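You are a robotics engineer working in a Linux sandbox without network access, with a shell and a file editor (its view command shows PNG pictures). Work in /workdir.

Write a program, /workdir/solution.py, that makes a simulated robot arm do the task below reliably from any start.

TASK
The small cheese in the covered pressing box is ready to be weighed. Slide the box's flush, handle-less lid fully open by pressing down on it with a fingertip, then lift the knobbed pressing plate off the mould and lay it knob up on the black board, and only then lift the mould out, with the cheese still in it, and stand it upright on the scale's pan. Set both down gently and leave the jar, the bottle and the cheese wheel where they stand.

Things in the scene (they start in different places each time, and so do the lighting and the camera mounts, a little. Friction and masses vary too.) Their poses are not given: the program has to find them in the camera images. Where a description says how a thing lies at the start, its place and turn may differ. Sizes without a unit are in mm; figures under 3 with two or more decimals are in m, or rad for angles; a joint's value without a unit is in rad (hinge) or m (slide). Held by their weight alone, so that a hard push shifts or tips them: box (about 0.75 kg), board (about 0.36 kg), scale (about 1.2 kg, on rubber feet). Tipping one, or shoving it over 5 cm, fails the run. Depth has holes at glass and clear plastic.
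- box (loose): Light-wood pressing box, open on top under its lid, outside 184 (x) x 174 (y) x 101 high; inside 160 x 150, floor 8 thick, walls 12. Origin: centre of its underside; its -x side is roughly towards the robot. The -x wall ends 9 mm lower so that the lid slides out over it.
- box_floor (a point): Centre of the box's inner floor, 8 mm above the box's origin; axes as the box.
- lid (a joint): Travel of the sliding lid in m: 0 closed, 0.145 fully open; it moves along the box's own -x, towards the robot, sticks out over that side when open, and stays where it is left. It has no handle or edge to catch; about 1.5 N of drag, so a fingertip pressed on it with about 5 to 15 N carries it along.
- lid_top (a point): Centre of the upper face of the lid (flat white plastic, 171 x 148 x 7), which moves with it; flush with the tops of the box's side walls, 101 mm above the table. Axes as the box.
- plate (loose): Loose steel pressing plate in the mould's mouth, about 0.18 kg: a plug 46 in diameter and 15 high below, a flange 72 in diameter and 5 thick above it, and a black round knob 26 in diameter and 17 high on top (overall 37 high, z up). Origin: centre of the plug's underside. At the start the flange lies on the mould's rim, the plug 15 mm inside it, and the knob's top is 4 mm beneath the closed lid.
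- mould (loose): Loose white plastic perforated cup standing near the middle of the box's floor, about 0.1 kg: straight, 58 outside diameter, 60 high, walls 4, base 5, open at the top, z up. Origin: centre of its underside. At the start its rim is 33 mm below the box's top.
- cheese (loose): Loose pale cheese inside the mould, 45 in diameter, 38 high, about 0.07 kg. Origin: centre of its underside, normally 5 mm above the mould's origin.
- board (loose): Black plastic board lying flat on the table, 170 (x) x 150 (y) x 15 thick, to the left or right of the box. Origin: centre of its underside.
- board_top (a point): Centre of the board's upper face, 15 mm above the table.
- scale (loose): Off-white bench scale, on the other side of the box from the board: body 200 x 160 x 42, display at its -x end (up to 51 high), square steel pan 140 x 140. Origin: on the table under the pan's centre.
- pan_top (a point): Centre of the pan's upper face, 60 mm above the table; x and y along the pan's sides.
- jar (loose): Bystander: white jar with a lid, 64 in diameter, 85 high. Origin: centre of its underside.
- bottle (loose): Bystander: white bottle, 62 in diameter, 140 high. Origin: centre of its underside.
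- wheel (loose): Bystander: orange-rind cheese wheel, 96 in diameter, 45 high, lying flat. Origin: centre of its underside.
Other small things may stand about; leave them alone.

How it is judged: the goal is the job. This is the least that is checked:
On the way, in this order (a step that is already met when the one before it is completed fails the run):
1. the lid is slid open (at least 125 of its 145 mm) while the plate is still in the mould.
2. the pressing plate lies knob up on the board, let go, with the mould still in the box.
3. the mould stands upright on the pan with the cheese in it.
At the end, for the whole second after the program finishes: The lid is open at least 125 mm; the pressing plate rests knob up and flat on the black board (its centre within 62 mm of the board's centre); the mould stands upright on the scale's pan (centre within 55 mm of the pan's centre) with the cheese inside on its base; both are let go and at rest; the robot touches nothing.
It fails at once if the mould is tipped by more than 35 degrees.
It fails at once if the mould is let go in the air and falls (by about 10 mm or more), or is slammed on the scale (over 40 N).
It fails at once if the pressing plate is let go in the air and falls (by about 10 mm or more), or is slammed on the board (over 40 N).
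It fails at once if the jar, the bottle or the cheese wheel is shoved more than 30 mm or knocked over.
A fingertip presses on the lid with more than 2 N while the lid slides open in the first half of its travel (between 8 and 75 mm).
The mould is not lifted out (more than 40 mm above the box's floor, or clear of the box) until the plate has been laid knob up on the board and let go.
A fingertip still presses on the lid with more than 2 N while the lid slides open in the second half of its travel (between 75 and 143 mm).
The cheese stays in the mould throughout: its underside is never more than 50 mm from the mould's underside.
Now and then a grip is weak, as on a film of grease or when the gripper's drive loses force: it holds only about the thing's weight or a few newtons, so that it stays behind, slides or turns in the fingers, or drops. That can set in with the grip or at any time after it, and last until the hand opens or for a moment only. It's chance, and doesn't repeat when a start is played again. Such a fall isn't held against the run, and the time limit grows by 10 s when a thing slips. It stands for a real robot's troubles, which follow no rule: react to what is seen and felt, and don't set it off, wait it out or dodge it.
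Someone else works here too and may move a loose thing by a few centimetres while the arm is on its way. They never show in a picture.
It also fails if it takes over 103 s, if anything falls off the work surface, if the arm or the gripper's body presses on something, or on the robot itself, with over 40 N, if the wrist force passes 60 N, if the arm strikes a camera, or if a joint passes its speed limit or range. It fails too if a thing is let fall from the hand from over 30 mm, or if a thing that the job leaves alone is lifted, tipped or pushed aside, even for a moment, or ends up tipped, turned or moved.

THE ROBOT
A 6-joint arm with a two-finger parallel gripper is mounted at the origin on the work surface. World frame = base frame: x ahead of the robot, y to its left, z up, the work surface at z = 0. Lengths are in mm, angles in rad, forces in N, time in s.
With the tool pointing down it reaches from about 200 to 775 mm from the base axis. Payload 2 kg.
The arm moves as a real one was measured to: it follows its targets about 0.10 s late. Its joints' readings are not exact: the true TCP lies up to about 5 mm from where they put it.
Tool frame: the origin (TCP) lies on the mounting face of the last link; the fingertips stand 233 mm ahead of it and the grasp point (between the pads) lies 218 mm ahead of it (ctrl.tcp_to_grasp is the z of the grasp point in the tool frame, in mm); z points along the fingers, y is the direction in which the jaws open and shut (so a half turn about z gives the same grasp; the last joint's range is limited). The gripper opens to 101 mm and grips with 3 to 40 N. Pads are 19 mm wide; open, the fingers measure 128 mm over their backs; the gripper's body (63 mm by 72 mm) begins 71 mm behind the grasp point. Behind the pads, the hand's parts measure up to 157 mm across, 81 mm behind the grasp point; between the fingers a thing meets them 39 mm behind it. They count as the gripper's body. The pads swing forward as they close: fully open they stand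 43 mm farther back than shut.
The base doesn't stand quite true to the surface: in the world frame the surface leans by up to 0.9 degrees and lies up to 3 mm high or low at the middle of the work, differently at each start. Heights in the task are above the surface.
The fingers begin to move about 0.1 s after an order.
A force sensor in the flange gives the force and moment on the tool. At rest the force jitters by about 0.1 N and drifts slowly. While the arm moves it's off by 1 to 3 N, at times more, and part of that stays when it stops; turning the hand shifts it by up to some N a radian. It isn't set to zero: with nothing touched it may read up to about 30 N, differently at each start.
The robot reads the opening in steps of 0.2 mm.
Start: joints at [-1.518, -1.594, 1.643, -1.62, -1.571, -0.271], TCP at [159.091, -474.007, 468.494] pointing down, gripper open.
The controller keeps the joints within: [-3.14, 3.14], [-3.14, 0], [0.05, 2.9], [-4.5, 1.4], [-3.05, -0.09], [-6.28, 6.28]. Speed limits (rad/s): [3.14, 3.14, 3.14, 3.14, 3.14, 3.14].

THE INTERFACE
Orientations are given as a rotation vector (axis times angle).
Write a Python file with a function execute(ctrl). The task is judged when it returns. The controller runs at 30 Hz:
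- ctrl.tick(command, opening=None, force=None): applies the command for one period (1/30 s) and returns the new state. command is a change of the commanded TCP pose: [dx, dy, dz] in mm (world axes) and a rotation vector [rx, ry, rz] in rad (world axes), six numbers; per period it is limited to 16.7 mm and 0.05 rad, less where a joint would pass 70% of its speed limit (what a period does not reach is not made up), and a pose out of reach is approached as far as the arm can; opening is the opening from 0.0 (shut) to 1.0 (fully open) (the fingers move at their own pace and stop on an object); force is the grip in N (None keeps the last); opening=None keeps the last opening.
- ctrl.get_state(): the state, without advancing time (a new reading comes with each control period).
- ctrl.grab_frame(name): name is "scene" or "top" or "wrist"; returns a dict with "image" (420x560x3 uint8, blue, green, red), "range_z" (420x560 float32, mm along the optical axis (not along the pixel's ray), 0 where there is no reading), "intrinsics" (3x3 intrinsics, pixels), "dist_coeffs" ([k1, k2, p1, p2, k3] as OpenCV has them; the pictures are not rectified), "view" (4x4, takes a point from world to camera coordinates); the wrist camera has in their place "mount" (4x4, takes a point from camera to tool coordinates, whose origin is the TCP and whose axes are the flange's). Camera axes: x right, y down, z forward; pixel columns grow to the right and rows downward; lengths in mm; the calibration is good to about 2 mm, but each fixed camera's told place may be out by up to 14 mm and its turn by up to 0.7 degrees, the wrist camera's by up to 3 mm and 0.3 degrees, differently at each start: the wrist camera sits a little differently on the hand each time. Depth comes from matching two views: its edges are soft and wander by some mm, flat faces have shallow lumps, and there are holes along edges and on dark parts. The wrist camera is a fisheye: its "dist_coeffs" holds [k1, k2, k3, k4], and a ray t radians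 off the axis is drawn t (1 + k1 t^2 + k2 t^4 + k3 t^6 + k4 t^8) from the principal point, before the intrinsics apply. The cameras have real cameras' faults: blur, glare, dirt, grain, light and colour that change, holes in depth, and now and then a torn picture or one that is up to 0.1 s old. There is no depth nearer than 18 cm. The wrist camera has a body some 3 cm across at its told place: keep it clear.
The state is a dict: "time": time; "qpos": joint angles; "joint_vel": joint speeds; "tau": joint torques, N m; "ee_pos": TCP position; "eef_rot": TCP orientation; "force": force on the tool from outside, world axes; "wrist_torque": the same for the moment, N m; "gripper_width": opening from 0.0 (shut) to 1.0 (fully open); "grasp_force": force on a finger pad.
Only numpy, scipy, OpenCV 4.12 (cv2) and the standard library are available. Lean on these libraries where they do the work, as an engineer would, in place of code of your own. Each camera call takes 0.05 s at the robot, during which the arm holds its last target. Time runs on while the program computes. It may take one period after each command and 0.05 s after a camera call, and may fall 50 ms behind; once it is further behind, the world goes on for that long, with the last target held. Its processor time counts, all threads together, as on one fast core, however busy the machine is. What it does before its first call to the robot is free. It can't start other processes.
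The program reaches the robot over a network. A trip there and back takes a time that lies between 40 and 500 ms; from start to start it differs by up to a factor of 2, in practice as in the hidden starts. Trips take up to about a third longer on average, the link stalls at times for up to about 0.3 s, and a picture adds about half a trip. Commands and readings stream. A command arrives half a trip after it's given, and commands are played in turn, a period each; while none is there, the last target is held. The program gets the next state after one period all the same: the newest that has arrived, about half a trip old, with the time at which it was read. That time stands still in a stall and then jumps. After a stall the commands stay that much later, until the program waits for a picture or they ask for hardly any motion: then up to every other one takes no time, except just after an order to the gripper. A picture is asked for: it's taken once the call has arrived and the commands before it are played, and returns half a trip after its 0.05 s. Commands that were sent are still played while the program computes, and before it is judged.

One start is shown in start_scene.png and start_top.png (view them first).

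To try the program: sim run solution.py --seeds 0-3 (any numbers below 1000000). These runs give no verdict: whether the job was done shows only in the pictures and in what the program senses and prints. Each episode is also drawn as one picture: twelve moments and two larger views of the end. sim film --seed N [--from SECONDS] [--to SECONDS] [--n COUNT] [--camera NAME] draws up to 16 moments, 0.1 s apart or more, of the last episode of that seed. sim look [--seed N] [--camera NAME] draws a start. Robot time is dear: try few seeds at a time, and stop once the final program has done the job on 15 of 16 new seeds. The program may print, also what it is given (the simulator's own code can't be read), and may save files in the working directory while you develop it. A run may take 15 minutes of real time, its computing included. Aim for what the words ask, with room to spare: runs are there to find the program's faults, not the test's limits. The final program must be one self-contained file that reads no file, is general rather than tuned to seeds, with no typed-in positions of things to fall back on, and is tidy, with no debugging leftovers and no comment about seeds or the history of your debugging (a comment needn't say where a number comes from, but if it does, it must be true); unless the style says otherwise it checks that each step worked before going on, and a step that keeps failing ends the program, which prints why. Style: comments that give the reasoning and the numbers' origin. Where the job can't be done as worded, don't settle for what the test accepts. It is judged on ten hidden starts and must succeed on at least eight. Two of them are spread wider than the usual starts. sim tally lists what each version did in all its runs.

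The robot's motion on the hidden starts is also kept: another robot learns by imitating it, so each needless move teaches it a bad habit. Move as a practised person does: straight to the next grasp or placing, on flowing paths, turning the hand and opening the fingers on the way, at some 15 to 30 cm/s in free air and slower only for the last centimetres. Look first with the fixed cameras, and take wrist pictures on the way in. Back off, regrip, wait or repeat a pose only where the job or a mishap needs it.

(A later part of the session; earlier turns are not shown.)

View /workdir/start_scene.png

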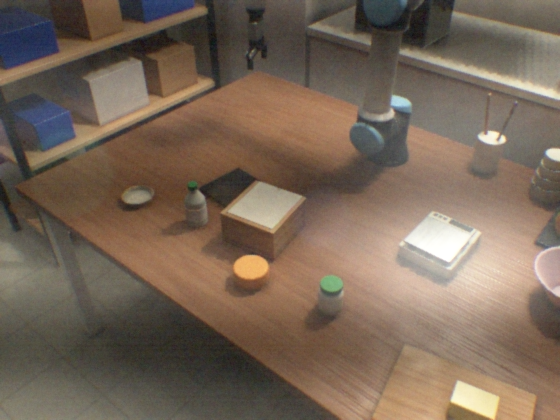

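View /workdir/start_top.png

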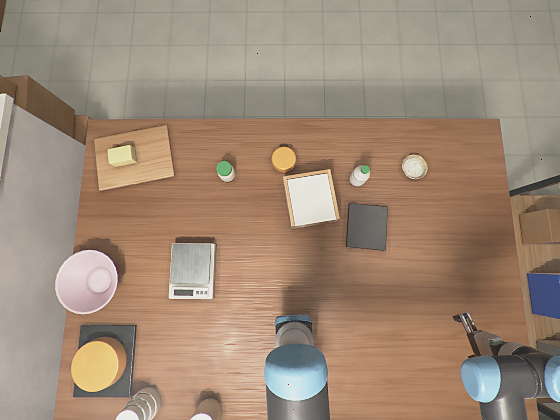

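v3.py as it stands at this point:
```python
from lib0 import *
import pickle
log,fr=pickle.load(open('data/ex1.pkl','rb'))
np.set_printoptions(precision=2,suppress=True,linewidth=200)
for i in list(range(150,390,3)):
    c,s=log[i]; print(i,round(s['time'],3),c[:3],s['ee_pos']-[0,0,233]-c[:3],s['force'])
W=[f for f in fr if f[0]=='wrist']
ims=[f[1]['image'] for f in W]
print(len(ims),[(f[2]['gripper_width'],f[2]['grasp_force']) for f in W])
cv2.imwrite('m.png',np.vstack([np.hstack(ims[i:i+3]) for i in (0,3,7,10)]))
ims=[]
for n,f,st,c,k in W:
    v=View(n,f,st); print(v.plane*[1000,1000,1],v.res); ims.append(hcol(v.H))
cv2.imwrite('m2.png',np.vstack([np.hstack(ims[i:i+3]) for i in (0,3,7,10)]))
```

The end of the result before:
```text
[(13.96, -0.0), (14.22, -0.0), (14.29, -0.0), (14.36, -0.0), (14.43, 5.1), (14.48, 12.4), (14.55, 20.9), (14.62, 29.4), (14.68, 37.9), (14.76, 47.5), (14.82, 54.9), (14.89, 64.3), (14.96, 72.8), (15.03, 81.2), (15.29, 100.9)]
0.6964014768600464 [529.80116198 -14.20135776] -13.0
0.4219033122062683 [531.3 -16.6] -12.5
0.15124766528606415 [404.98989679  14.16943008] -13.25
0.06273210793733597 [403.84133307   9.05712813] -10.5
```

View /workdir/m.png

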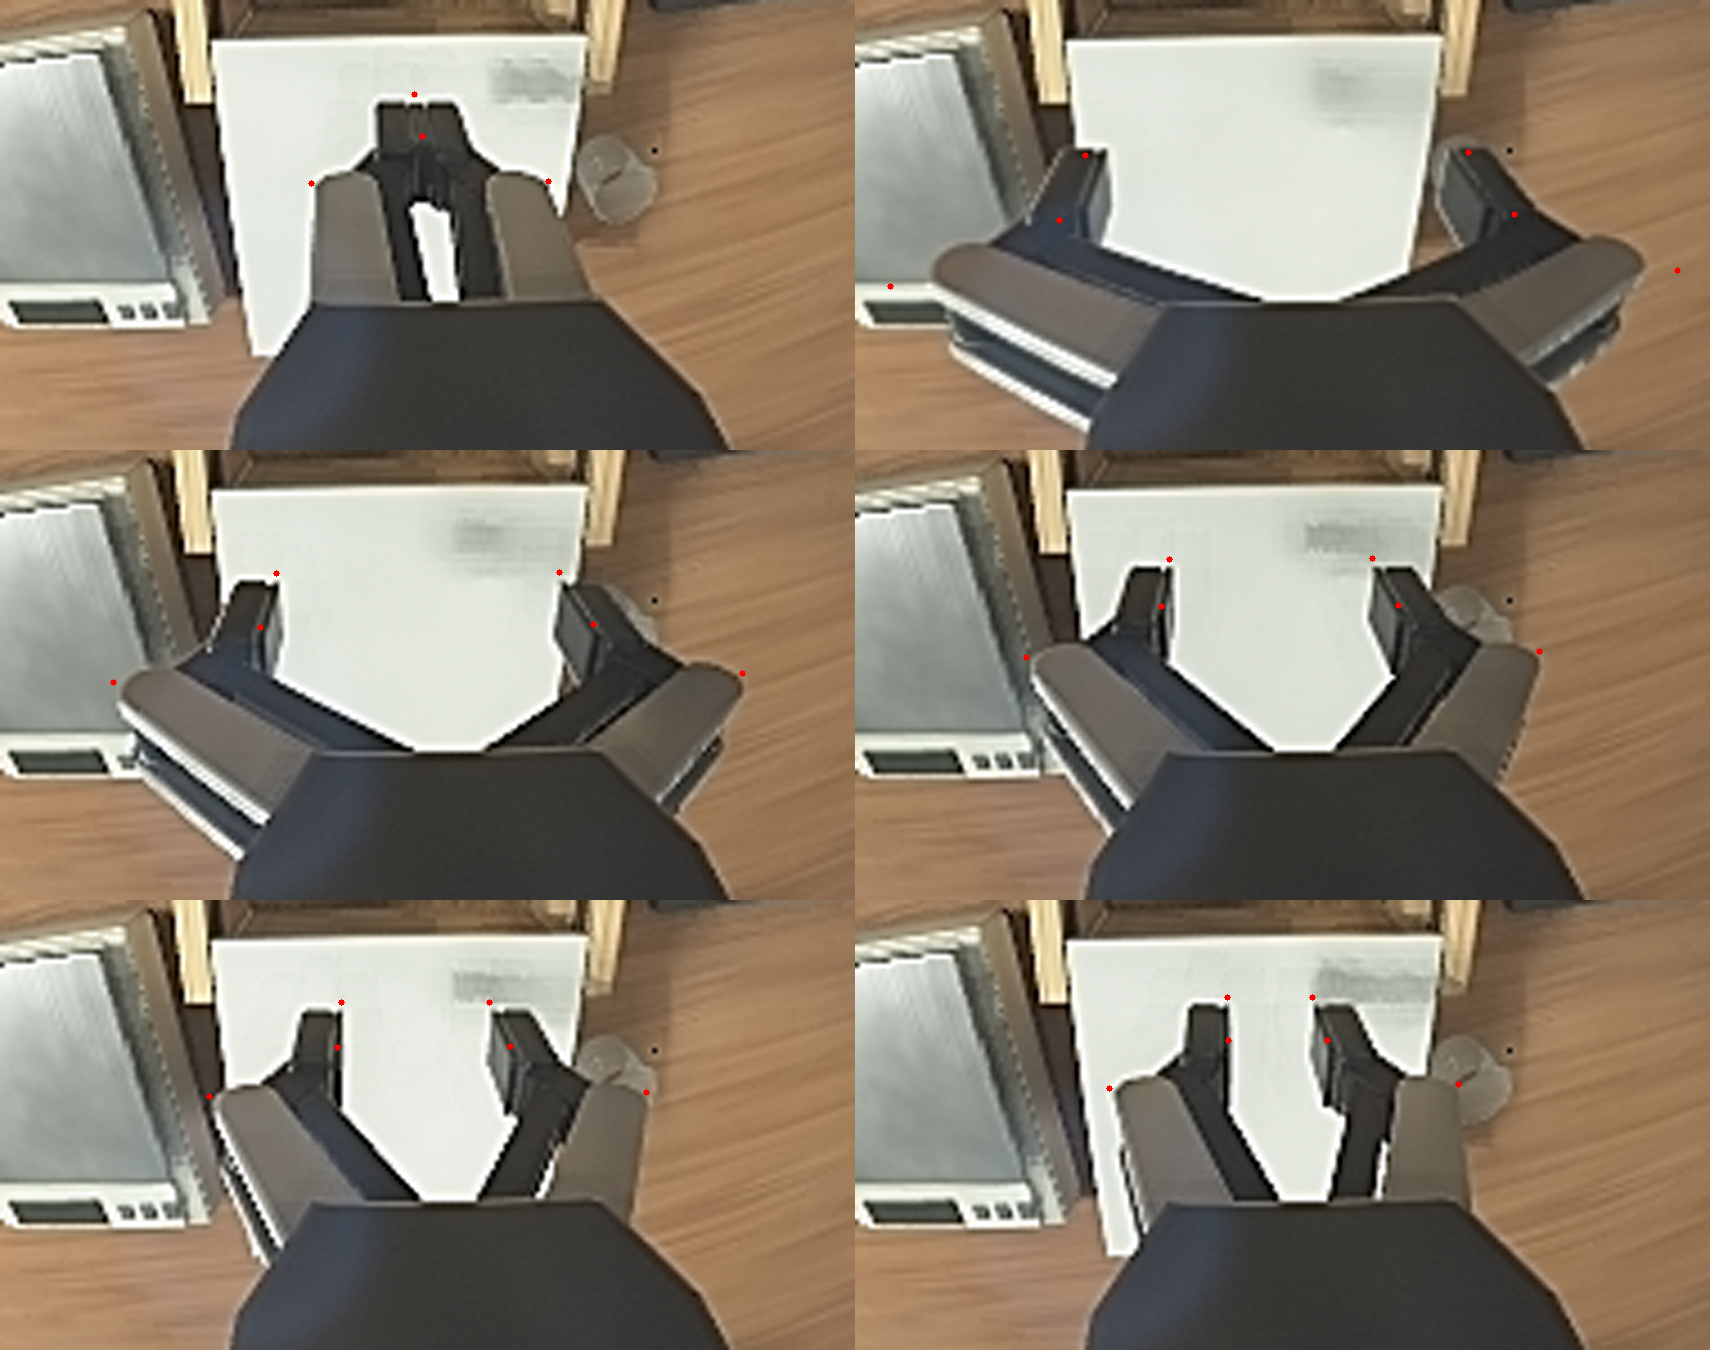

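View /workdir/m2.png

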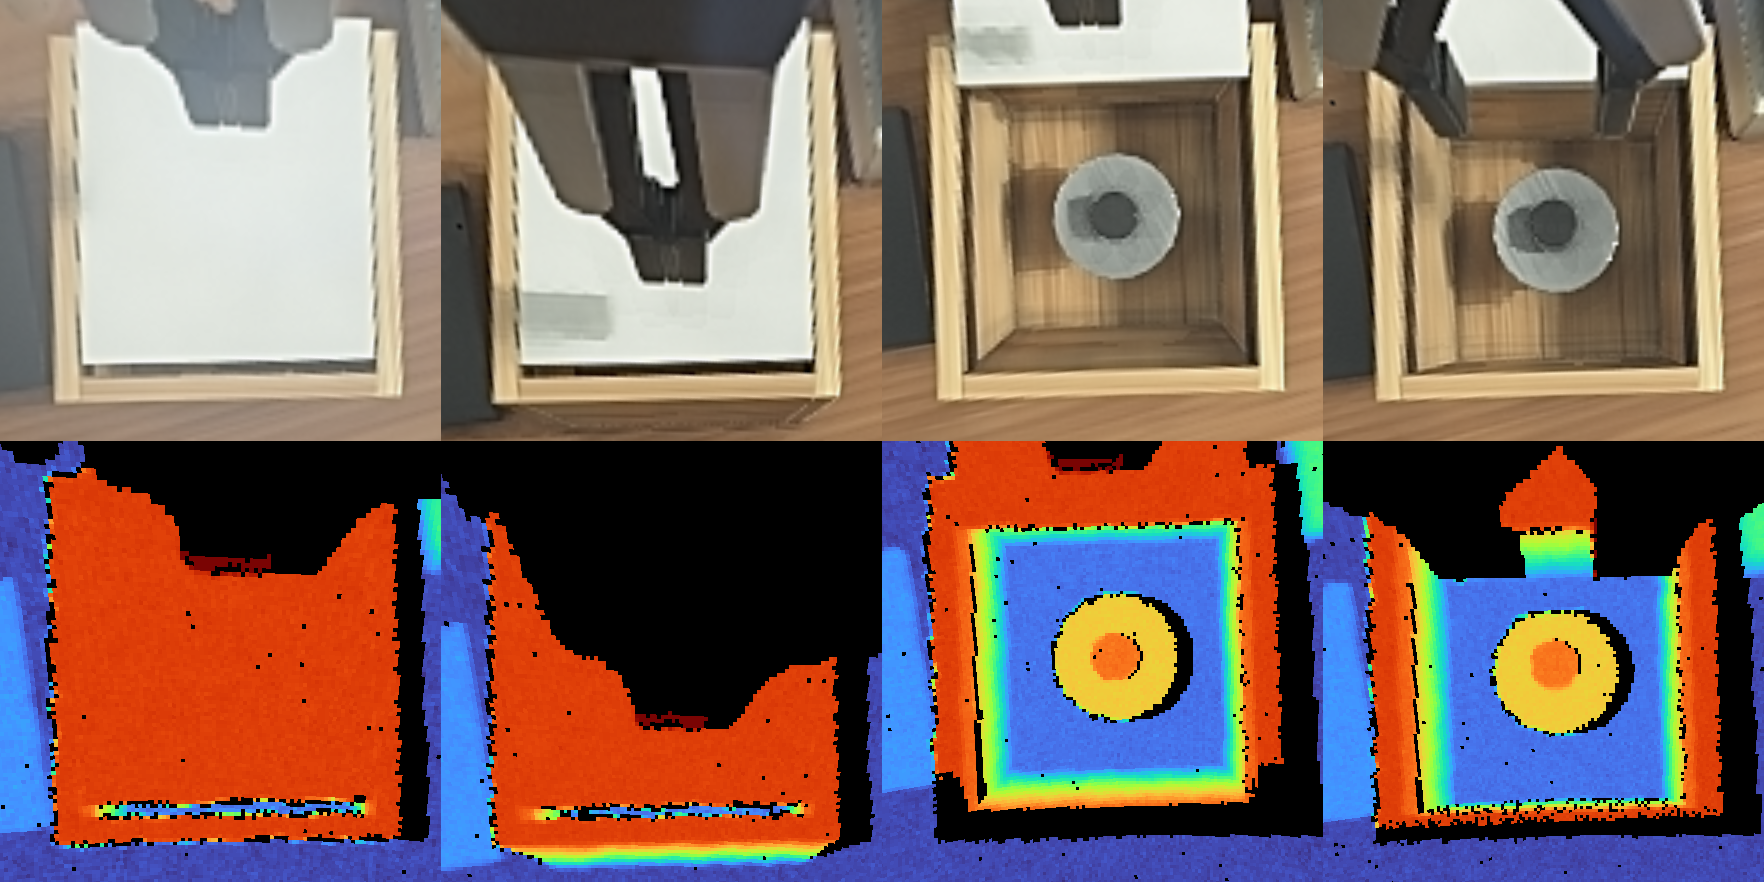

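```bash
cd /workdir; cat > solution.py <<'E'
"""Open the pressing box, lay the plate on the board and stand the mould on the scale.

The top camera gives the layout. Its told pose may be some 25 mm out at the table
and things may be moved meanwhile, so each contact is aimed from a wrist picture
taken a few centimetres short of it. The hand points down throughout.

Units are mm, rad, N and s. A "height" is measured from the table, a "z" is a world
coordinate. The hand's position is that of its fingertips when shut.
"""
from collections import namedtuple

import cv2
import numpy as np
from scipy.ndimage import uniform_filter1d
from scipy.spatial import cKDTree
from scipy.spatial.transform import Rotation

cv2.setNumThreads(1)

# Robot, from its description.
DT = 1 / 30
TCP_TO_TIPS = 233.0
FULL_OPENING = 101.0

# Motion.
SPEED = 270.0       # in free air
ACCEL = 700.0       # under a tenth of g, so a held thing isn't shaken
TURN_RATE = 1.1     # the controller allows 1.5 rad/s
SLIDE_SPEED = 110.0
# The arm was measured to yield about 1 mm per 11 N. Its target is therefore never put
# more than LEAD beyond where it is known to be when contact is near: that bounds the
# force to some 15 N however late the readings come.
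LEAD = 1.3
PRESS = 9.0         # middle of the 5 to 15 N that carry the lid
GRIP = 18.0         # ten times the weight of either thing
BUMP = 20.0         # well over the sensor's drift in motion, half the 40 N allowed
TRIES = 4

# The box, from the task's description.
BOX_HEIGHT = 101.0
BOX_SIZE = (184.0, 174.0)
LID_TRAVEL = 145.0
LID_EDGE = 79.0     # the closed lid's far edge in the box's x: 171 long, from -92

# Flat tops to be found: size, height, and the band of measured heights that tells
# each from its surroundings (the pan stands 9 mm above the scale's display).
Slab = namedtuple("Slab", "name size height band black")
BOX = Slab("box", BOX_SIZE, BOX_HEIGHT, (86, 115), False)
BOARD = Slab("board", (170.0, 150.0), 15.0, (7, 26), True)
PAN = Slab("pan", (140.0, 140.0), 60.0, (53, 70), False)

# Things to be moved. width: where gripped; radius: at the widest; opening: on the way
# in; depth: of the fingertips below the top; start: height of the top in the box.
# The knob is gripped to 2.5 mm above the flange. The mould gets only 7 mm of play a
# side and a 21 mm grip, which keeps the hand's knuckles clear of the box's walls.
Thing = namedtuple("Thing", "name width radius tall opening depth start")
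PLATE = Thing("plate", 26.0, 36.0, 37.0, 46.0, 14.5, 90.0)
MOULD = Thing("mould", 58.0, 29.0, 60.0, 72.0, 21.0, 68.0)

Pose = namedtuple("Pose", "xy yaw score")
Sighting = namedtuple("Sighting", "xy top score")


class Failure(Exception):
    """A step cannot be done; the message says why."""


def turn(yaw):
    """Plane rotation whose columns are the x and y axes of a frame at this yaw."""
    c, s = np.cos(yaw), np.sin(yaw)
    return np.array([[c, -s], [s, c]])


def pad_setback(opening):
    """How far the fingertips stand behind their shut position.

    They swing on an arc. A 55 mm link starting 3.3 degrees off the axis gives the
    stated 43 mm when fully open, and matches the wrist pictures up to 80 mm.
    """
    start = np.radians(3.3)
    return 55 * (np.cos(start) - np.cos(np.arcsin(np.sin(start) + opening / 110)))


# ------------------------------------------------------------------ seeing

class Lens:
    """A camera's optics: pinhole with OpenCV distortion, or the wrist's fisheye."""

    def __init__(self, frame):
        self.K = np.asarray(frame["intrinsics"], float)
        self.D = np.asarray(frame["dist_coeffs"], float)
        self.fisheye = "mount" in frame
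        v, u = np.indices(frame["range_z"].shape, dtype=np.float32)
        if self.fisheye:
            flat = (np.dstack([u, v]) - self.K[:2, 2]) / np.diag(self.K)[:2]
            r = np.linalg.norm(flat, axis=2, keepdims=True) + 1e-9
            # Beyond 1.3 rad a range along the axis says little about where a point is.
            t = np.linspace(0, 1.3, 300)
            flat *= np.interp(r, self.bend(t), np.tan(t), right=np.nan) / r
        else:
            pixels = np.dstack([u, v]).reshape(-1, 1, 2)
            flat = cv2.undistortPoints(pixels, self.K, self.D).reshape(*u.shape, 2)
        self.rays = np.dstack([flat, np.ones(u.shape)]).astype(np.float32)

    def bend(self, t):
        return t * np.polyval(np.r_[self.D[::-1], 1], t * t)

    def project(self, points):
        """Pixel maps (u, v) of a grid of points in camera coordinates."""
        r = np.hypot(points[..., 0], points[..., 1]) + 1e-9
        if self.fisheye:
            drawn = self.bend(np.minimum(np.arctan2(r, points[..., 2]), 1.6))
        else:   # the tangential terms come to a fraction of a pixel and are left out
            t = r / points[..., 2]
            drawn = t * np.polyval([self.D[4], self.D[1], self.D[0], 1], t * t)
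        return [(points[..., i] * drawn / r * self.K[i, i] + self.K[i, 2]).astype(np.float32)
                for i in (0, 1)]


class View:
    """One picture, with each pixel's world position and height above the table."""

    def __init__(self, frame, lens, camera_to_world):
        self.image, self.lens = frame["image"], lens
        self.axes, self.eye = camera_to_world[:3, :3], camera_to_world[:3, 3]
        ranges = np.where(frame["range_z"] > 0, frame["range_z"], np.float32(np.nan))
        self.points = cv2.transform(lens.rays * ranges[..., None], camera_to_world[:3])
        self.plane = self.fit_table()
        a, b, c = self.plane
        self.heights = cv2.transform(self.points, np.array([[-a, -b, 1, -c]]))

    def fit_table(self):
        """(a, b, c) of z = ax + by + c. Fitting it anew in each picture takes the
        table's lean and most of the camera's tilt error out of the heights."""
        p = self.points[::5, ::5].reshape(-1, 3).astype(float)
        near = np.linalg.norm(p[:, :2] - self.eye[:2], axis=1) < (400 if self.lens.fisheye else 650)
        p = p[near & (p[:, 0] > 100) & (abs(p[:, 2]) < 45)]
        if len(p) < 100:
            return np.full(3, np.nan)   # all heights become unknown, so nothing is found
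        terms = np.c_[p[:, :2], np.ones(len(p))]
        plane = np.array([0, 0, np.percentile(p[:, 2], 40)])
        for tolerance in (20, 12, 8, 6, 4, 4):
            on = abs(p[:, 2] - terms @ plane) < tolerance
            plane = np.linalg.lstsq(terms[on], p[on, 2], rcond=None)[0]
        return plane

    def table_z(self, xy):
        return xy @ self.plane[:2] + self.plane[2]

    def cloud(self, stride=2):
        """Rows of x, y, height."""
        p = np.dstack([self.points[::stride, ::stride, :2], self.heights[::stride, ::stride]])
        return p[np.isfinite(p[..., 2])]

    def cut(self, centre, yaw, half, cell, height):
        """Heights and colours seen through a level square grid (rows along its x).

        Whatever lies at the grid's own height appears true to size and place. A lower
        reading proves a cell empty; a higher one, or none, says nothing about it.
        """
        steps = np.arange(-half, half + cell / 2, cell)
        xy = np.stack(np.meshgrid(steps, steps, indexing="ij"), -1) @ turn(yaw).T + centre
        world = np.dstack([xy, self.table_z(xy) + height])
        u, v = self.lens.project((world - self.eye) @ self.axes)
        return (cv2.remap(self.heights, u, v, cv2.INTER_NEAREST, borderValue=np.nan),
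                cv2.remap(self.image, u, v, cv2.INTER_LINEAR))


def peak(scores, cell):
    """Best score of a square map and its offset from the map's middle. Holes along an
    edge make the peak a short plateau, so its centroid is taken."""
    _, best, _, (col, row) = cv2.minMaxLoc(scores)
    cells = np.argwhere(scores >= best - 0.004)
    cells = cells[np.linalg.norm(cells - (row, col), axis=1) * cell < 8]
    return best, (cells.mean(0) - (len(scores) - 1) / 2) * cell


def find_slab(view, slab, centre, half, cell, yaws):
    """Match a rectangle that is filled inside and empty in a 12 mm rim around it.
    The score is 1 for a perfect match and falls with the share that is hidden."""
    heights, colours = view.cut(centre, 0, half, cell, slab.height)
    low, high = slab.band
    filled, empty = (heights > low) & (heights < high), heights <= low
    if slab.black and not view.lens.fisheye:
        # From afar a wooden board is just as high, and a black one may give no depth.
        grey = colours.max(axis=2)
        dark = grey < 0.75 * np.median(grey[abs(heights) < 5])
        empty |= filled & ~dark
        filled = dark & ~empty & ~(heights >= high)
    evidence = filled.astype(np.float32) - empty
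    n = len(evidence)
    inner = np.round((np.array(slab.size[::-1]) / cell - 1) / 2).astype(int) * 2 + 1
    outer = inner + 2 * round(12 / cell)
    poses = []
    for yaw in yaws:
        spin = cv2.getRotationMatrix2D(((n - 1) / 2, (n - 1) / 2), -np.degrees(yaw), 1)
        turned = cv2.warpAffine(evidence, spin, (n, n))
        inside, with_rim = (cv2.boxFilter(turned, -1, tuple(size.tolist()), normalize=False,
                                          borderType=cv2.BORDER_CONSTANT) for size in (inner, outer))
        score, offset = peak((2 * inside - with_rim) / float(outer.prod()), cell)
        poses.append(Pose(centre + turn(yaw) @ offset, yaw, score))
    return max(poses, key=lambda pose: pose.score)


def disc_scores(view, centre, half, cell, height, radius, band):
    """Map of how well a free-standing disc at this height fits each place (1 at best)."""
    heights, _ = view.cut(centre, 0, half, cell, height)
    filled, empty = (heights > height + band[0]) & (heights < height + band[1]), heights <= height + band[0]
    reach = int((radius + 7) / cell)
    r = np.hypot(*(np.indices((2 * reach + 1,) * 2) - reach)) * cell
    inside, rim = r <= radius, (r > radius) & (r <= radius + 7)
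    kernel = (inside / inside.sum() - rim / rim.sum()).astype(np.float32) / 2
    return cv2.filter2D(filled.astype(np.float32) - empty, -1, kernel, borderType=cv2.BORDER_CONSTANT)


def find_thing(view, thing, centre, half, cell, tops):
    """Best match of the plate or the mould standing upright with its top at one of `tops`."""
    sightings = []
    for top in tops:
        if thing is PLATE:
            # The knob, and the flange 17 mm beneath it; either may be lost in a depth hole.
            scores = (disc_scores(view, centre, half, cell, top, 13, (-7, 7))
                      + disc_scores(view, centre, half, cell, top - 17, 36, (-10, 24))) / 2
        else:
            # The rim, with the cheese 17 mm beneath it.
            scores = disc_scores(view, centre, half, cell, top, 29, (-26, 7))
        score, offset = peak(scores, cell)
        sightings.append(Sighting(centre + offset, top, score))
    return max(sightings, key=lambda sighting: sighting.score)


def top_height(view, xy, radius):
    """Measured height of the highest surface within `radius` of a place."""
    p = view.cloud(1)
    p = p[(np.linalg.norm(p[:, :2] - xy, axis=1) < radius) & (p[:, 2] < 175)]
    return np.percentile(p[:, 2], 90) if len(p) > 20 else np.nan


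def closed_lid_travel(view, box):
    """The lid may start a few mm ajar, too little for depth to resolve. Its far edge is
    where blue falls most steeply, from white plastic to the dark gap or yellow wood."""
    _, colours = view.cut(box.xy + turn(box.yaw) @ (LID_EDGE, 0), box.yaw, 50, 1, BOX_HEIGHT)
    blue = np.median(colours[..., 0].astype(float), axis=1)
    travels = np.arange(0, 16)
    return travels[np.argmin(np.gradient(blue)[50 - travels])]


def open_lid_travel(view, box):
    """The gap between the lid's edge and the far wall, so a shifted box can't fool it."""
    p = view.cloud(1)
    x, y = ((p[:, :2] - box.xy) @ turn(box.yaw)).T
    wall = x[(abs(y) < 55) & (abs(x - 80) < 25) & (p[:, 2] > 20) & (p[:, 2] < 85)]
    wall_x = np.median(wall) if len(wall) > 20 else LID_EDGE + 1
    heights, _ = view.cut(box.xy, box.yaw, 100, 1, BOX_HEIGHT)
    rows = heights[:int(100 + wall_x - 5), 45:156]
    lid = (abs(rows - BOX_HEIGHT) < 5).sum(axis=1) > np.maximum((rows < BOX_HEIGHT - 5).sum(axis=1), 10)
    if not lid.any():
        return np.nan
    return wall_x - 1 - (np.flatnonzero(lid)[-1] + 1 - 100)


def free_yaw(view, thing, seen, yaw):
    """The hand's yaw nearest to `yaw` at which it can close in without touching anything."""
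    p = view.cloud()
    offset = p[:, :2] - seen.xy
    distance = np.linalg.norm(offset, axis=1)
    open_tips = seen.top - thing.depth + pad_setback(thing.opening) - pad_setback(thing.width)
    keep = (distance > thing.radius + 4) & (distance < 90) & (p[:, 2] > open_tips - 6) & (p[:, 2] < 150)
    offset, up = offset[keep], p[keep, 2] - open_tips
    # The hand's outline with 3 mm to spare: fingers 14 thick and 19 wide, knuckles 28
    # outside the pads, then the body of 63 by 72.
    along = np.interp(up, [25, 40, 65, 70], [13, 19, 19, 35])
    across = thing.opening / 2 + np.interp(up, [25, 50], [17, 31])
    choices = yaw + np.radians(sorted(range(-90, 91, 10), key=abs))
    hits = [(abs(offset @ turn(choice)) < np.c_[along, across]).all(axis=1).sum() for choice in choices]
    best = np.argmin(np.maximum(hits, 3))   # up to three stray points are noise
    if hits[best] > 25:
        raise Failure(f"there is no room for the fingers around the {thing.name}")
    return choices[best]


# ------------------------------------------------------------------ moving

def flowing_path(corners, rounding, speed):
    """One position per period along a polyline with rounded corners, from rest to rest."""
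    corners = np.array(corners, float)
    corners = corners[np.r_[True, np.linalg.norm(np.diff(corners, axis=0), axis=1) > 0.5]]
    if len(corners) < 2:
        return corners
    t = np.linspace(0, 1, 25)[:, None]
    pieces = [corners[:1]]
    for i in range(1, len(corners) - 1):
        ends = []
        for j in (i - 1, i + 1):
            leg = corners[j] - corners[i]
            share = 0.9 if j in (0, len(corners) - 1) else 0.49    # inner legs serve two corners
            ends.append(corners[i] + leg * min(rounding / np.linalg.norm(leg), share))
        pieces.append((1 - t) ** 2 * ends[0] + 2 * t * (1 - t) * corners[i] + t ** 2 * ends[1])
    curve = np.vstack(pieces + [corners[-1:]])

    def resample(at, along, values):
        return np.stack([np.interp(at, along, column) for column in values.T], axis=1)

    length = np.r_[0, np.cumsum(np.linalg.norm(np.diff(curve, axis=0), axis=1))]
    s, ds = np.linspace(0, length[-1], int(length[-1] / 2) + 5, retstep=True)
    curve = resample(s, length, curve)
    bend = np.linalg.norm(np.gradient(np.gradient(curve, ds, axis=0), ds, axis=0), axis=1)
    limit = np.minimum(speed ** 2, 1.5 * ACCEL / (bend + 1e-9))
    limit[[0, -1]] = 0
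    # The highest speed from which every limit ahead and behind can be met.
    v = np.sqrt((limit + 2 * ACCEL * abs(s[:, None] - s)).min(axis=1))
    times = np.r_[0, np.cumsum(2 * ds / (v[1:] + v[:-1]))]
    path = resample(np.arange(-2 * DT, times[-1] + 3 * DT, DT), times, curve)
    return uniform_filter1d(path, 5, axis=0, mode="nearest")[1:]    # takes out the jerk


class Arm:
    """The commanded hand pose, the latest readings and the elementary moves."""

    def __init__(self, ctrl):
        self.ctrl = ctrl
        self.state = ctrl.get_state()
        axes = Rotation.from_rotvec(self.state["eef_rot"]).as_matrix()
        self.yaw = np.arctan2(axes[1, 0], axes[0, 0])
        self.target = self.position
        self.opening = FULL_OPENING
        self.tare = np.array(self.state["force"])
        self.lenses = {}

    @property
    def position(self):
        return np.array(self.state["ee_pos"]) - (0, 0, TCP_TO_TIPS)

    @property
    def force(self):
        return self.state["force"] - self.tare

    @property
    def width(self):
        return self.state["gripper_width"] * FULL_OPENING

    def holds(self, thing):
        return abs(self.width - thing.width) < 6

    def tick(self, target=None, yaw=None):
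        target = self.target if target is None else np.array(target, float)
        yaw = self.yaw if yaw is None else yaw
        self.state = self.ctrl.tick([*(target - self.target), 0, 0, yaw - self.yaw],
                                    self.opening / FULL_OPENING, GRIP)
        self.target, self.yaw = target, yaw

    def wait(self, done, timeout):
        for _ in range(round(timeout / DT)):
            if done():
                return True
            self.tick()
        return False

    def look(self, camera, settle=0):
        """Take a picture. One may be 0.1 s old, so a few periods' `settle` buy accuracy."""
        for _ in range(settle):
            self.tick()
        frame = self.ctrl.grab_frame(camera)
        self.state = self.ctrl.get_state()
        if camera not in self.lenses:
            self.lenses[camera] = Lens(frame)
        if camera == "wrist":
            tool = np.eye(4)
            tool[:3, :3] = Rotation.from_rotvec(self.state["eef_rot"]).as_matrix()
            tool[:3, 3] = self.state["ee_pos"]
            pose = tool @ frame["mount"]
        else:
            pose = np.linalg.inv(frame["view"])
        self.tare = np.array(self.state["force"])   # at rest and touching nothing
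        return View(frame, self.lenses[camera], pose)

    def move(self, corners, yaw=None, opening=None, rounding=60, stop=None):
        """Flow through the corners, turning to `yaw` on the way and setting `opening` once
        the fingers are 25 mm clear of where they were. False if `stop()` cut it short."""
        start, first_yaw = self.target, self.yaw
        swing = 0 if yaw is None else yaw - first_yaw
        path = flowing_path([start, *corners], rounding, SPEED)
        # The turn is eased, peaks at pi/2 of its mean rate, and ends before the path does.
        needed = int(abs(swing) * np.pi / 2 / TURN_RATE / DT / 0.85) + 1
        if needed > len(path):
            at = np.linspace(0, len(path) - 1, needed)
            path = np.stack([np.interp(at, np.arange(len(path)), c) for c in path.T], axis=1)
        eased = (1 - np.cos(np.pi * np.minimum(np.arange(1, len(path) + 1) / len(path) / 0.85, 1))) / 2
        for i, (point, share) in enumerate(zip(path, eased)):
            if opening is not None and np.linalg.norm(point - start) > 25:
                self.opening = opening
            self.tick(point, first_yaw + swing * share)
            if np.linalg.norm(self.force) > BUMP and np.linalg.norm(self.position - start) > 3:
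                # Retrace the way to a little before the place of the bump.
                hit = np.argmin(np.linalg.norm(path[:i + 1] - self.position, axis=1))
                for back in path[max(hit - 6, 0):i][::-1]:
                    self.tick(back)
                return False
            if stop is not None and stop():
                # Brake along the path within eight periods.
                for ahead in i + np.cumsum(np.linspace(1, 0, 9)[1:]):
                    self.tick([np.interp(ahead, np.arange(len(path)), c) for c in path.T])
                return False
        return True

    def touch_down(self, lowest_z):
        """Sink until something bears the hand. Returns the z of the contact, or None."""
        trail = []
        for _ in range(round(8 / DT)):
            z = self.position[2]
            trail.append((self.state["time"], z))
            earlier = [old for when, old in trail if when < self.state["time"] - 0.06]
            halted = bool(earlier) and earlier[-1] - z < 0.12
            # The sensor may be 3 N off, so a small force counts only if the arm has halted.
            if self.force[2] > (4.5 if halted else 9):
                return z
            if z < lowest_z:
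                break
            self.tick([*self.target[:2], min(self.target[2], z - LEAD)])
        return None

    def close_on(self, thing):
        self.opening = 0.0
        self.wait(lambda: self.state["grasp_force"] > 0.6 * GRIP or self.width < thing.width - 8, 2.0)
        return self.holds(thing)

    def let_go(self, thing):
        self.opening = thing.opening
        self.wait(lambda: self.width > thing.width + 5, 2.0)


# ------------------------------------------------------------------ the job

class Job:
    def __init__(self, ctrl):
        self.arm = Arm(ctrl)
        self.poses = {}         # latest pose of each slab
        self.view = None        # latest picture
        self.standing = None    # x, y, height of whatever stands on the table
        self.z_error = 0.0      # felt minus seen z, learnt by touching the lid

    def run(self):
        self.survey()
        self.open_lid()
        mould_xy = self.transfer(PLATE, self.poses[BOX].xy, BOARD, in_view=True)
        self.transfer(MOULD, mould_xy, PAN, in_view=False)

    def at(self, xy, height):
        """World position at a height above the table."""
        return np.array([*xy, self.view.table_z(np.asarray(xy)) + height + self.z_error])

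    def look(self, settle=0):
        for _ in range(TRIES):
            view = self.arm.look("wrist", settle)
            if np.isfinite(view.plane).all():
                self.view = view
                return view
        raise Failure("the wrist camera does not show the table")

    def survey(self):
        """Find the box, the board and the pan anywhere within the arm's reach."""
        # A rectangle's x is its axis nearer to the robot's, as the box faces the robot.
        yaws = np.radians(np.arange(-44, 45, 4))
        for camera in ("top", "top", "scene", "top"):
            view = self.arm.look(camera)
            for slab in (BOX, BOARD, PAN):
                if slab not in self.poses:
                    pose = find_slab(view, slab, np.array([500.0, 0.0]), 640, 5, yaws)
                    if pose.score > 0.5 and 200 < np.linalg.norm(pose.xy) < 800:
                        self.poses[slab] = pose
            if len(self.poses) == 3:
                break
        else:
            raise Failure("cannot find the " + ", ".join(
                slab.name for slab in (BOX, BOARD, PAN) if slab not in self.poses))
        self.view = view
        # Nothing but the robot is over 170 high or within 200 mm of its base.
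        p = view.cloud(1)
        self.standing = p[(p[:, 2] > 10) & (p[:, 2] < 170) & (np.linalg.norm(p[:, :2], axis=1) > 200)]

    def route(self, goal, hang=0.0, rise=30.0):
        """Corners of a direct way to `goal`: up by `rise`, and over whatever stands
        between, with room for a load that hangs `hang` below the fingertips."""
        start = self.arm.target + (0, 0, rise)
        box = self.poses[BOX]
        x, y = np.meshgrid(np.arange(-92 - LID_TRAVEL, 93, 10), np.arange(-87, 88, 10))
        outline = np.c_[x.ravel(), y.ravel()] @ turn(box.yaw).T + box.xy    # with its lid out
        standing = np.vstack([self.standing, np.c_[outline, np.full(len(outline), BOX_HEIGHT)]])
        line = np.linspace(start[:2], goal[:2], 40)
        # 80 mm covers the hand's half width, the top camera's error and rounded corners.
        beside = cKDTree(standing[:, :2]).query_ball_point(line, 80)
        clear = np.array([self.at(xy, standing[near, 2].max(initial=0) + hang + 14)[2]
                          for xy, near in zip(line, beside)])
        # The shortest way over them is the upper hull of the heights to be cleared.
        profile = np.c_[np.r_[0, np.arange(40), 39], np.r_[start[2], clear, goal[2]]]
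        hull = []
        for point in profile:
            while len(hull) > 1 and np.linalg.det([hull[-1] - hull[-2], point - hull[-2]]) >= 0:
                hull.pop()
            hull.append(point)
        corners = np.array([[*line[int(i)], z] for i, z in hull], np.float32)
        corners = np.vstack([self.arm.target, corners]).astype(np.float32)
        return list(cv2.approxPolyDP(np.c_[np.linalg.norm(corners[:, :2] - corners[0, :2], axis=1),
                                           corners[:, 2]].astype(np.float32), 3, False)[1:, 0] @ np.array(
            [[*(goal[:2] - start[:2]) / max(np.linalg.norm(goal[:2] - start[:2]), 1e-6), 0], [0, 0, 1]]) + (*start[:2], 0))

    def go(self, corners, **how):
        if not self.arm.move(corners, **how):
            raise Failure("the hand bumped into something on its way")

    def refind(self, slab, settle=0):
        """Find a slab in a wrist picture, up to some 70 mm from where it was last seen."""
        old = self.poses[slab]
        for _ in range(TRIES):
            view = self.look(settle)
            pose = find_slab(view, slab, old.xy, 180, 3, old.yaw + np.radians(np.arange(-15, 16, 3)))
            if pose.score > 0.2:
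                if slab is BOX:     # the stroke has to follow the lid's groove closely
                    pose = find_slab(view, slab, pose.xy, 117, 1.5, pose.yaw + np.radians(np.arange(-2.4, 2.5, 0.4)))
                self.poses[slab] = pose
                return pose
        raise Failure(f"the wrist camera does not show the {slab.name}")

    def open_lid(self):
        arm, box = self.arm, self.poses[BOX]
        # From 55 mm above the lid's middle the camera has its far and side edges in view.
        self.go(self.route(self.at(box.xy, BOX_HEIGHT + 55), rise=0), yaw=box.yaw, opening=0.0)
        box = self.refind(BOX, settle=2)
        travel = closed_lid_travel(self.view, box)
        for _ in range(TRIES):
            self.stroke_lid(box, travel)
            # On the way to the knob, from where both it and the lid's edge can be seen.
            hover = self.at(box.xy + turn(box.yaw) @ (-65, 0), BOX_HEIGHT + 42)
            self.go([arm.target + (0, 0, 25), hover], opening=PLATE.opening)
            travel = open_lid_travel(self.look(settle=2), box)
            if np.isnan(travel):
                travel = open_lid_travel(self.look(), box)
            print(f"lid open {travel:.0f} mm")
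            if np.isnan(travel):
                raise Failure("cannot see the lid's edge")
            if travel > LID_TRAVEL - 6:     # the measurement is good to a few mm
                return
        raise Failure("the lid does not slide open")

    def stroke_lid(self, box, travel):
        """Press the shut fingertips on the lid and draw it the rest of its way."""
        arm, ahead = self.arm, turn(box.yaw)[:, 0]
        # 17 mm from the lid's edge the pads are wholly on it, and end their stroke still
        # over the box's footprint, where the pressure cannot tip it.
        xy = box.xy + ahead * (LID_EDGE - travel - 17)
        lid = self.at(xy, BOX_HEIGHT)
        # 4.5 mm short allows for the error of the camera's mount.
        arm.opening = 0.0
        self.go([lid + (0, 0, 25), lid + (0, 0, 4.5)], yaw=box.yaw, rounding=30)
        felt = arm.touch_down(lid[2] - 8)
        if felt is None:
            raise Failure("the fingertips did not meet the lid")
        self.z_error += felt - lid[2]
        sink = 0.9
        end = xy - ahead * (LID_TRAVEL - travel + 2)    # 2 mm over, to reach the stop
        path = flowing_path([xy, end], 0, SLIDE_SPEED)
        for point in np.vstack([path, [end] * 3]):
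            # In contact the arm's reading is the lid's surface. Keep the target `sink`
            # below it, and let the force reading trim that slowly.
            sink = np.clip(sink + 0.004 * (PRESS - arm.force[2]), 0.6, LEAD)
            surface = arm.position[2] + (point - arm.position[:2]) @ self.view.plane[:2]
            arm.tick([*point, surface - sink])

    def hover_near(self, thing, xy, height):
        """Go to where the camera, 83 mm ahead of the fingers, looks down on `xy`."""
        goal = self.at(xy - turn(self.arm.yaw) @ (45, 0), height)
        self.go(self.route(goal), opening=thing.opening)

    def locate(self, thing, xy, in_box):
        """Find a thing in the latest picture, or in the next few. After a mishap it may
        stand anywhere near `xy`, on anything from the table to the lid."""
        for _ in range(TRIES):
            seen = find_thing(self.view, thing, xy, 105, 1.5, [thing.start])
            if not in_box or seen.score < 0.55:
                tops = np.arange(thing.tall, thing.tall + BOX_HEIGHT + 6, 7.5)
                seen = find_thing(self.view, thing, xy, 210, 3, tops)
                top = top_height(self.view, seen.xy, thing.width / 2)
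                seen = find_thing(self.view, thing, seen.xy, 60, 1.5, [np.nan_to_num(top, nan=seen.top)])
            print(f"{thing.name} seen at {seen.xy.round(1)}, top {seen.top:.1f}, match {seen.score:.2f}")
            if seen.score > 0.5:
                return seen
            self.look()
        raise Failure(f"the {thing.name} is not to be seen standing upright")

    def pick(self, thing, seen):
        arm = self.arm
        yaw = free_yaw(self.view, thing, seen, arm.yaw)
        grip = self.at(seen.xy, seen.top - thing.depth - pad_setback(thing.width))
        # Come in over the box's walls and only then straight down.
        above = self.at(seen.xy, max(BOX_HEIGHT + 15, seen.top + 20))
        if abs(seen.top - thing.start) < 1e-6:
            if not arm.move([above, grip], yaw=yaw, rounding=30):
                return False
        else:
            # A fallen thing may sit askew, so feel the way over the last centimetre.
            if not arm.move([above, grip + (0, 0, 10)], yaw=yaw, rounding=20):
                return False
            felt = arm.touch_down(grip[2] + LEAD)
            if felt is not None:
                arm.move([[*seen.xy, felt + pad_setback(thing.opening) - pad_setback(thing.width) + 1]])
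        return arm.close_on(thing)

    def put(self, thing, slab):
        """Carry the held thing to the middle of a slab and set it down. True if it was
        felt to land where its height says it should."""
        arm = self.arm
        seated = slab.height + thing.tall - thing.depth - pad_setback(thing.width)

        def lost():
            return not arm.holds(thing)

        # Leave room for the thing's whole height, in case it slides down in the fingers.
        way = self.route(self.at(self.poses[slab].xy, seated + 45), hang=thing.tall - 6)
        if not arm.move(way, rounding=50, stop=lost):
            return False
        pose = self.refind(slab)
        rest = self.at(pose.xy, seated)
        if not arm.move([rest + (0, 0, 22), rest + (0, 0, 3)], rounding=30, stop=lost):
            return False
        felt = arm.touch_down(rest[2] - 6)
        print(f"{thing.name} set down at {pose.xy.round(1)}, {np.nan if felt is None else felt - rest[2]:.1f} mm from the height expected")
        if felt is None:
            return False
        arm.tick([*arm.target[:2], felt - 0.2])
        return arm.holds(thing) and abs(felt - rest[2]) < 4

    def transfer(self, thing, xy, slab, in_view):
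        """Move a thing from near `xy` onto a slab, taking it up again if it slips.
        Returns where it was first seen."""
        arm, first = self.arm, None
        for attempt in range(TRIES + 1):
            if attempt or not in_view:
                self.hover_near(thing, xy, BOX_HEIGHT + (55 if attempt else 30))
                self.look(settle=2)
            seen = self.locate(thing, xy, in_box=not attempt)
            first = seen.xy if first is None else first
            if (abs(seen.top - thing.tall - slab.height) < 5
                    and np.linalg.norm(seen.xy - self.poses[slab].xy) < 35):
                return first
            if attempt == TRIES:
                break
            landed = self.pick(thing, seen) and self.put(thing, slab)
            xy = arm.position[:2]
            arm.let_go(thing)
            if landed and thing is PLATE:
                return first
        raise Failure(f"the {thing.name} could not be moved to the {slab.name} in {TRIES} tries")


def execute(ctrl):
    try:
        Job(ctrl).run()
        print("done")
    except Failure as why:
        print("stopped:", why)
E
cat > wrap.py <<'E'

import pickle as _pk, os as _os, traceback as _tb
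_exec=execute
class _P:
    def __init__(s,c): s.c=c; s.log=[]; s.fr=[]; s.cum=np.array(c.get_state()['ee_pos'])-[0,0,233]
    def get_state(s): return s.c.get_state()
    def tick(s,cmd,o=None,f=None):
        st=s.c.tick(cmd,o,f); s.cum=s.cum+cmd[:3]; s.log.append((s.cum,o,st)); return st
    def grab_frame(s,n):
        f=s.c.grab_frame(n); s.fr.append((n,f,s.c.get_state(),len(s.log))); return f
def execute(ctrl):
    p=_P(ctrl)
    try: _exec(p)
    except Exception: print(_tb.format_exc())
    n='logs/%03d_%d.pkl'%(len(_os.listdir('logs')),int(p.fr[0][1]['image'].sum())%1000)
    _pk.dump((p.log,p.fr),open(n,'wb')); print(n)
E
mkdir -p logs
cat > t1.py <<'E'
from solution import *
import pickle,time,glob
def mk(n,f,st):
    if n=='wrist':
        T=np.eye(4);T[:3,:3]=Rotation.from_rotvec(st['eef_rot']).as_matrix();T[:3,3]=st['ee_pos'];T=T@f['mount']
    else: T=np.linalg.inv(f['view'])
    return View(f,Lens(f),T)
if __name__=='__main__':
  for fn in sorted(glob.glob('data/s_*')):
    d=pickle.load(open(fn,'rb'))
    for n,f in d['frames'][:2]:
        v=mk(n,f,None); print(n,[(p.xy.round().tolist(),round(np.degrees(p.yaw)),round(p.score,2)) for p in [find_slab(v,s,np.array([500.,0]),640,5,np.radians(np.arange(-44,45,4))) for s in (BOX,BOARD,PAN)]])
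  log,fr=pickle.load(open('data/ex1.pkl','rb'))
  W=[mk(*f[:3]) for f in fr if f[0]=='wrist']
  t=time.time();b=find_slab(W[0],BOX,np.array([530.,-10]),117,1.5,np.radians(np.arange(-15,-10,.4)));print(b,time.time()-t,closed_lid_travel(W[0],b))
  for i in (2,3,6,8,9):
    t=time.time();s=find_thing(W[i],PLATE,b.xy,105,1.5,[90]);print(open_lid_travel(W[i],b),s,top_height(W[i],s.xy,13),free_yaw(W[i],MOULD,s._replace(top=68),b.yaw),time.time()-t)
  t=time.time();print(find_thing(W[2],PLATE,b.xy,210,3,np.arange(37,144,7.5)),time.time()-t)
E
python3 t1.py
```

```text
top [([645.0, -125.0], 0, 0.87), ([558.0, 290.0], -20, 0.81), ([511.0, -366.0], 16, 0.77)]
scene [([-401.0, -16.0], -44, 0.0), ([-401.0, -16.0], -44, 0.0), ([-401.0, -16.0], -44, 0.0)]
top [([539.0, -8.0], -12, 0.86), ([500.0, -216.0], -4, 0.84), ([431.0, 224.0], -8, 0.77)]
scene [([-401.0, -16.0], -44, 0.0), ([-401.0, -16.0], -44, 0.0), ([-401.0, -16.0], -44, 0.0)]
top [([582.0, 114.0], 16, 0.76), ([548.0, -276.0], 12, 0.83), ([408.0, 411.0], 16, 0.76)]
scene [([-401.0, -16.0], -44, 0.0), ([-401.0, -16.0], -44, 0.0), ([-401.0, -16.0], -44, 0.0)]
top [([538.0, 114.0], -16, 0.83), ([626.0, 326.0], 8, 0.84), ([500.0, -270.0], 0, 0.82)]
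scene [([-401.0, -16.0], -44, 0.0), ([-401.0, -16.0], -44, 0.0), ([-401.0, -16.0], -44, 0.0)]
top [([604.0, 23.0], -8, 0.78), ([560.0, -345.0], 0, 0.84), ([386.0, 454.0], 8, 0.72)]
scene [([-401.0, -16.0], -44, 0.0), ([-401.0, -16.0], -44, 0.0), ([-401.0, -16.0], -44, 0.0)]
top [([661.0, 79.0], -4, 0.88), ([352.0, -316.0], 4, 0.86), ([410.0, 422.0], 8, 0.79)]
scene [([-401.0, -16.0], -44, 0.0), ([-401.0, -16.0], -44, 0.0), ([-401.0, -16.0], -44, 0.0)]
top [([647.0, -69.0], -8, 0.85), ([520.0, 430.0], -12, 0.85), ([499.0, -441.0], -20, 0.75)]
scene [([640.0, -45.0], -8, 0.61), ([1060.0, 570.0], 0, 0.68), ([438.0, -398.0], -16, 0.32)]
top [([561.0, -23.0], 12, 0.85), ([471.0, -336.0], 16, 0.86), ([448.0, 370.0], -20, 0.76)]
scene [([-401.0, -16.0], -44, 0.0), ([-401.0, -16.0], -44, 0.0), ([-401.0, -16.0], -44, 0.0)]
Pose(xy=array([530.42131316, -13.17618013]), yaw=np.float64(-0.22689280275926282), score=0.6951260566711426) 0.005789041519165039 7
143.33101731770938 Sighting(xy=array([530.42131316, -10.17618013]), top=90, score=0.8441596031188965) 91.01402 -0.4014257279586958 0.014493703842163086
143.32145456373775 Sighting(xy=array([530.42131316, -10.17618013]), top=90, score=0.8405145406723022) 90.60994 -0.4014257279586958 0.013684272766113281
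143.50207445678063 Sighting(xy=array([530.42131316, -10.17618013]), top=90, score=0.854611873626709) 90.81072 -0.4014257279586958 0.013443470001220703
141.43046803064937 Sighting(xy=array([531.17131316, -11.67618013]), top=90, score=0.8290116786956787) 90.475395 -0.9250245035569946 0.013698339462280273
nan Sighting(xy=array([531.92131316, -11.67618013]), top=90, score=0.803350031375885) 90.43454 0.8203047484373348 0.013842582702636719
Sighting(xy=array([530.42131316, -10.17618013]), top=np.float64(89.5), score=0.8605600595474243) 0.05683159828186035
numpy/_core/fromnumeric.py:3860: RuntimeWarning: Mean of empty slice.
  return _methods._mean(a, axis=axis, dtype=dtype,
numpy/_core/_methods.py:144: RuntimeWarning: invalid value encountered in scalar divide
  ret = ret.dtype.type(ret / rcount)
```

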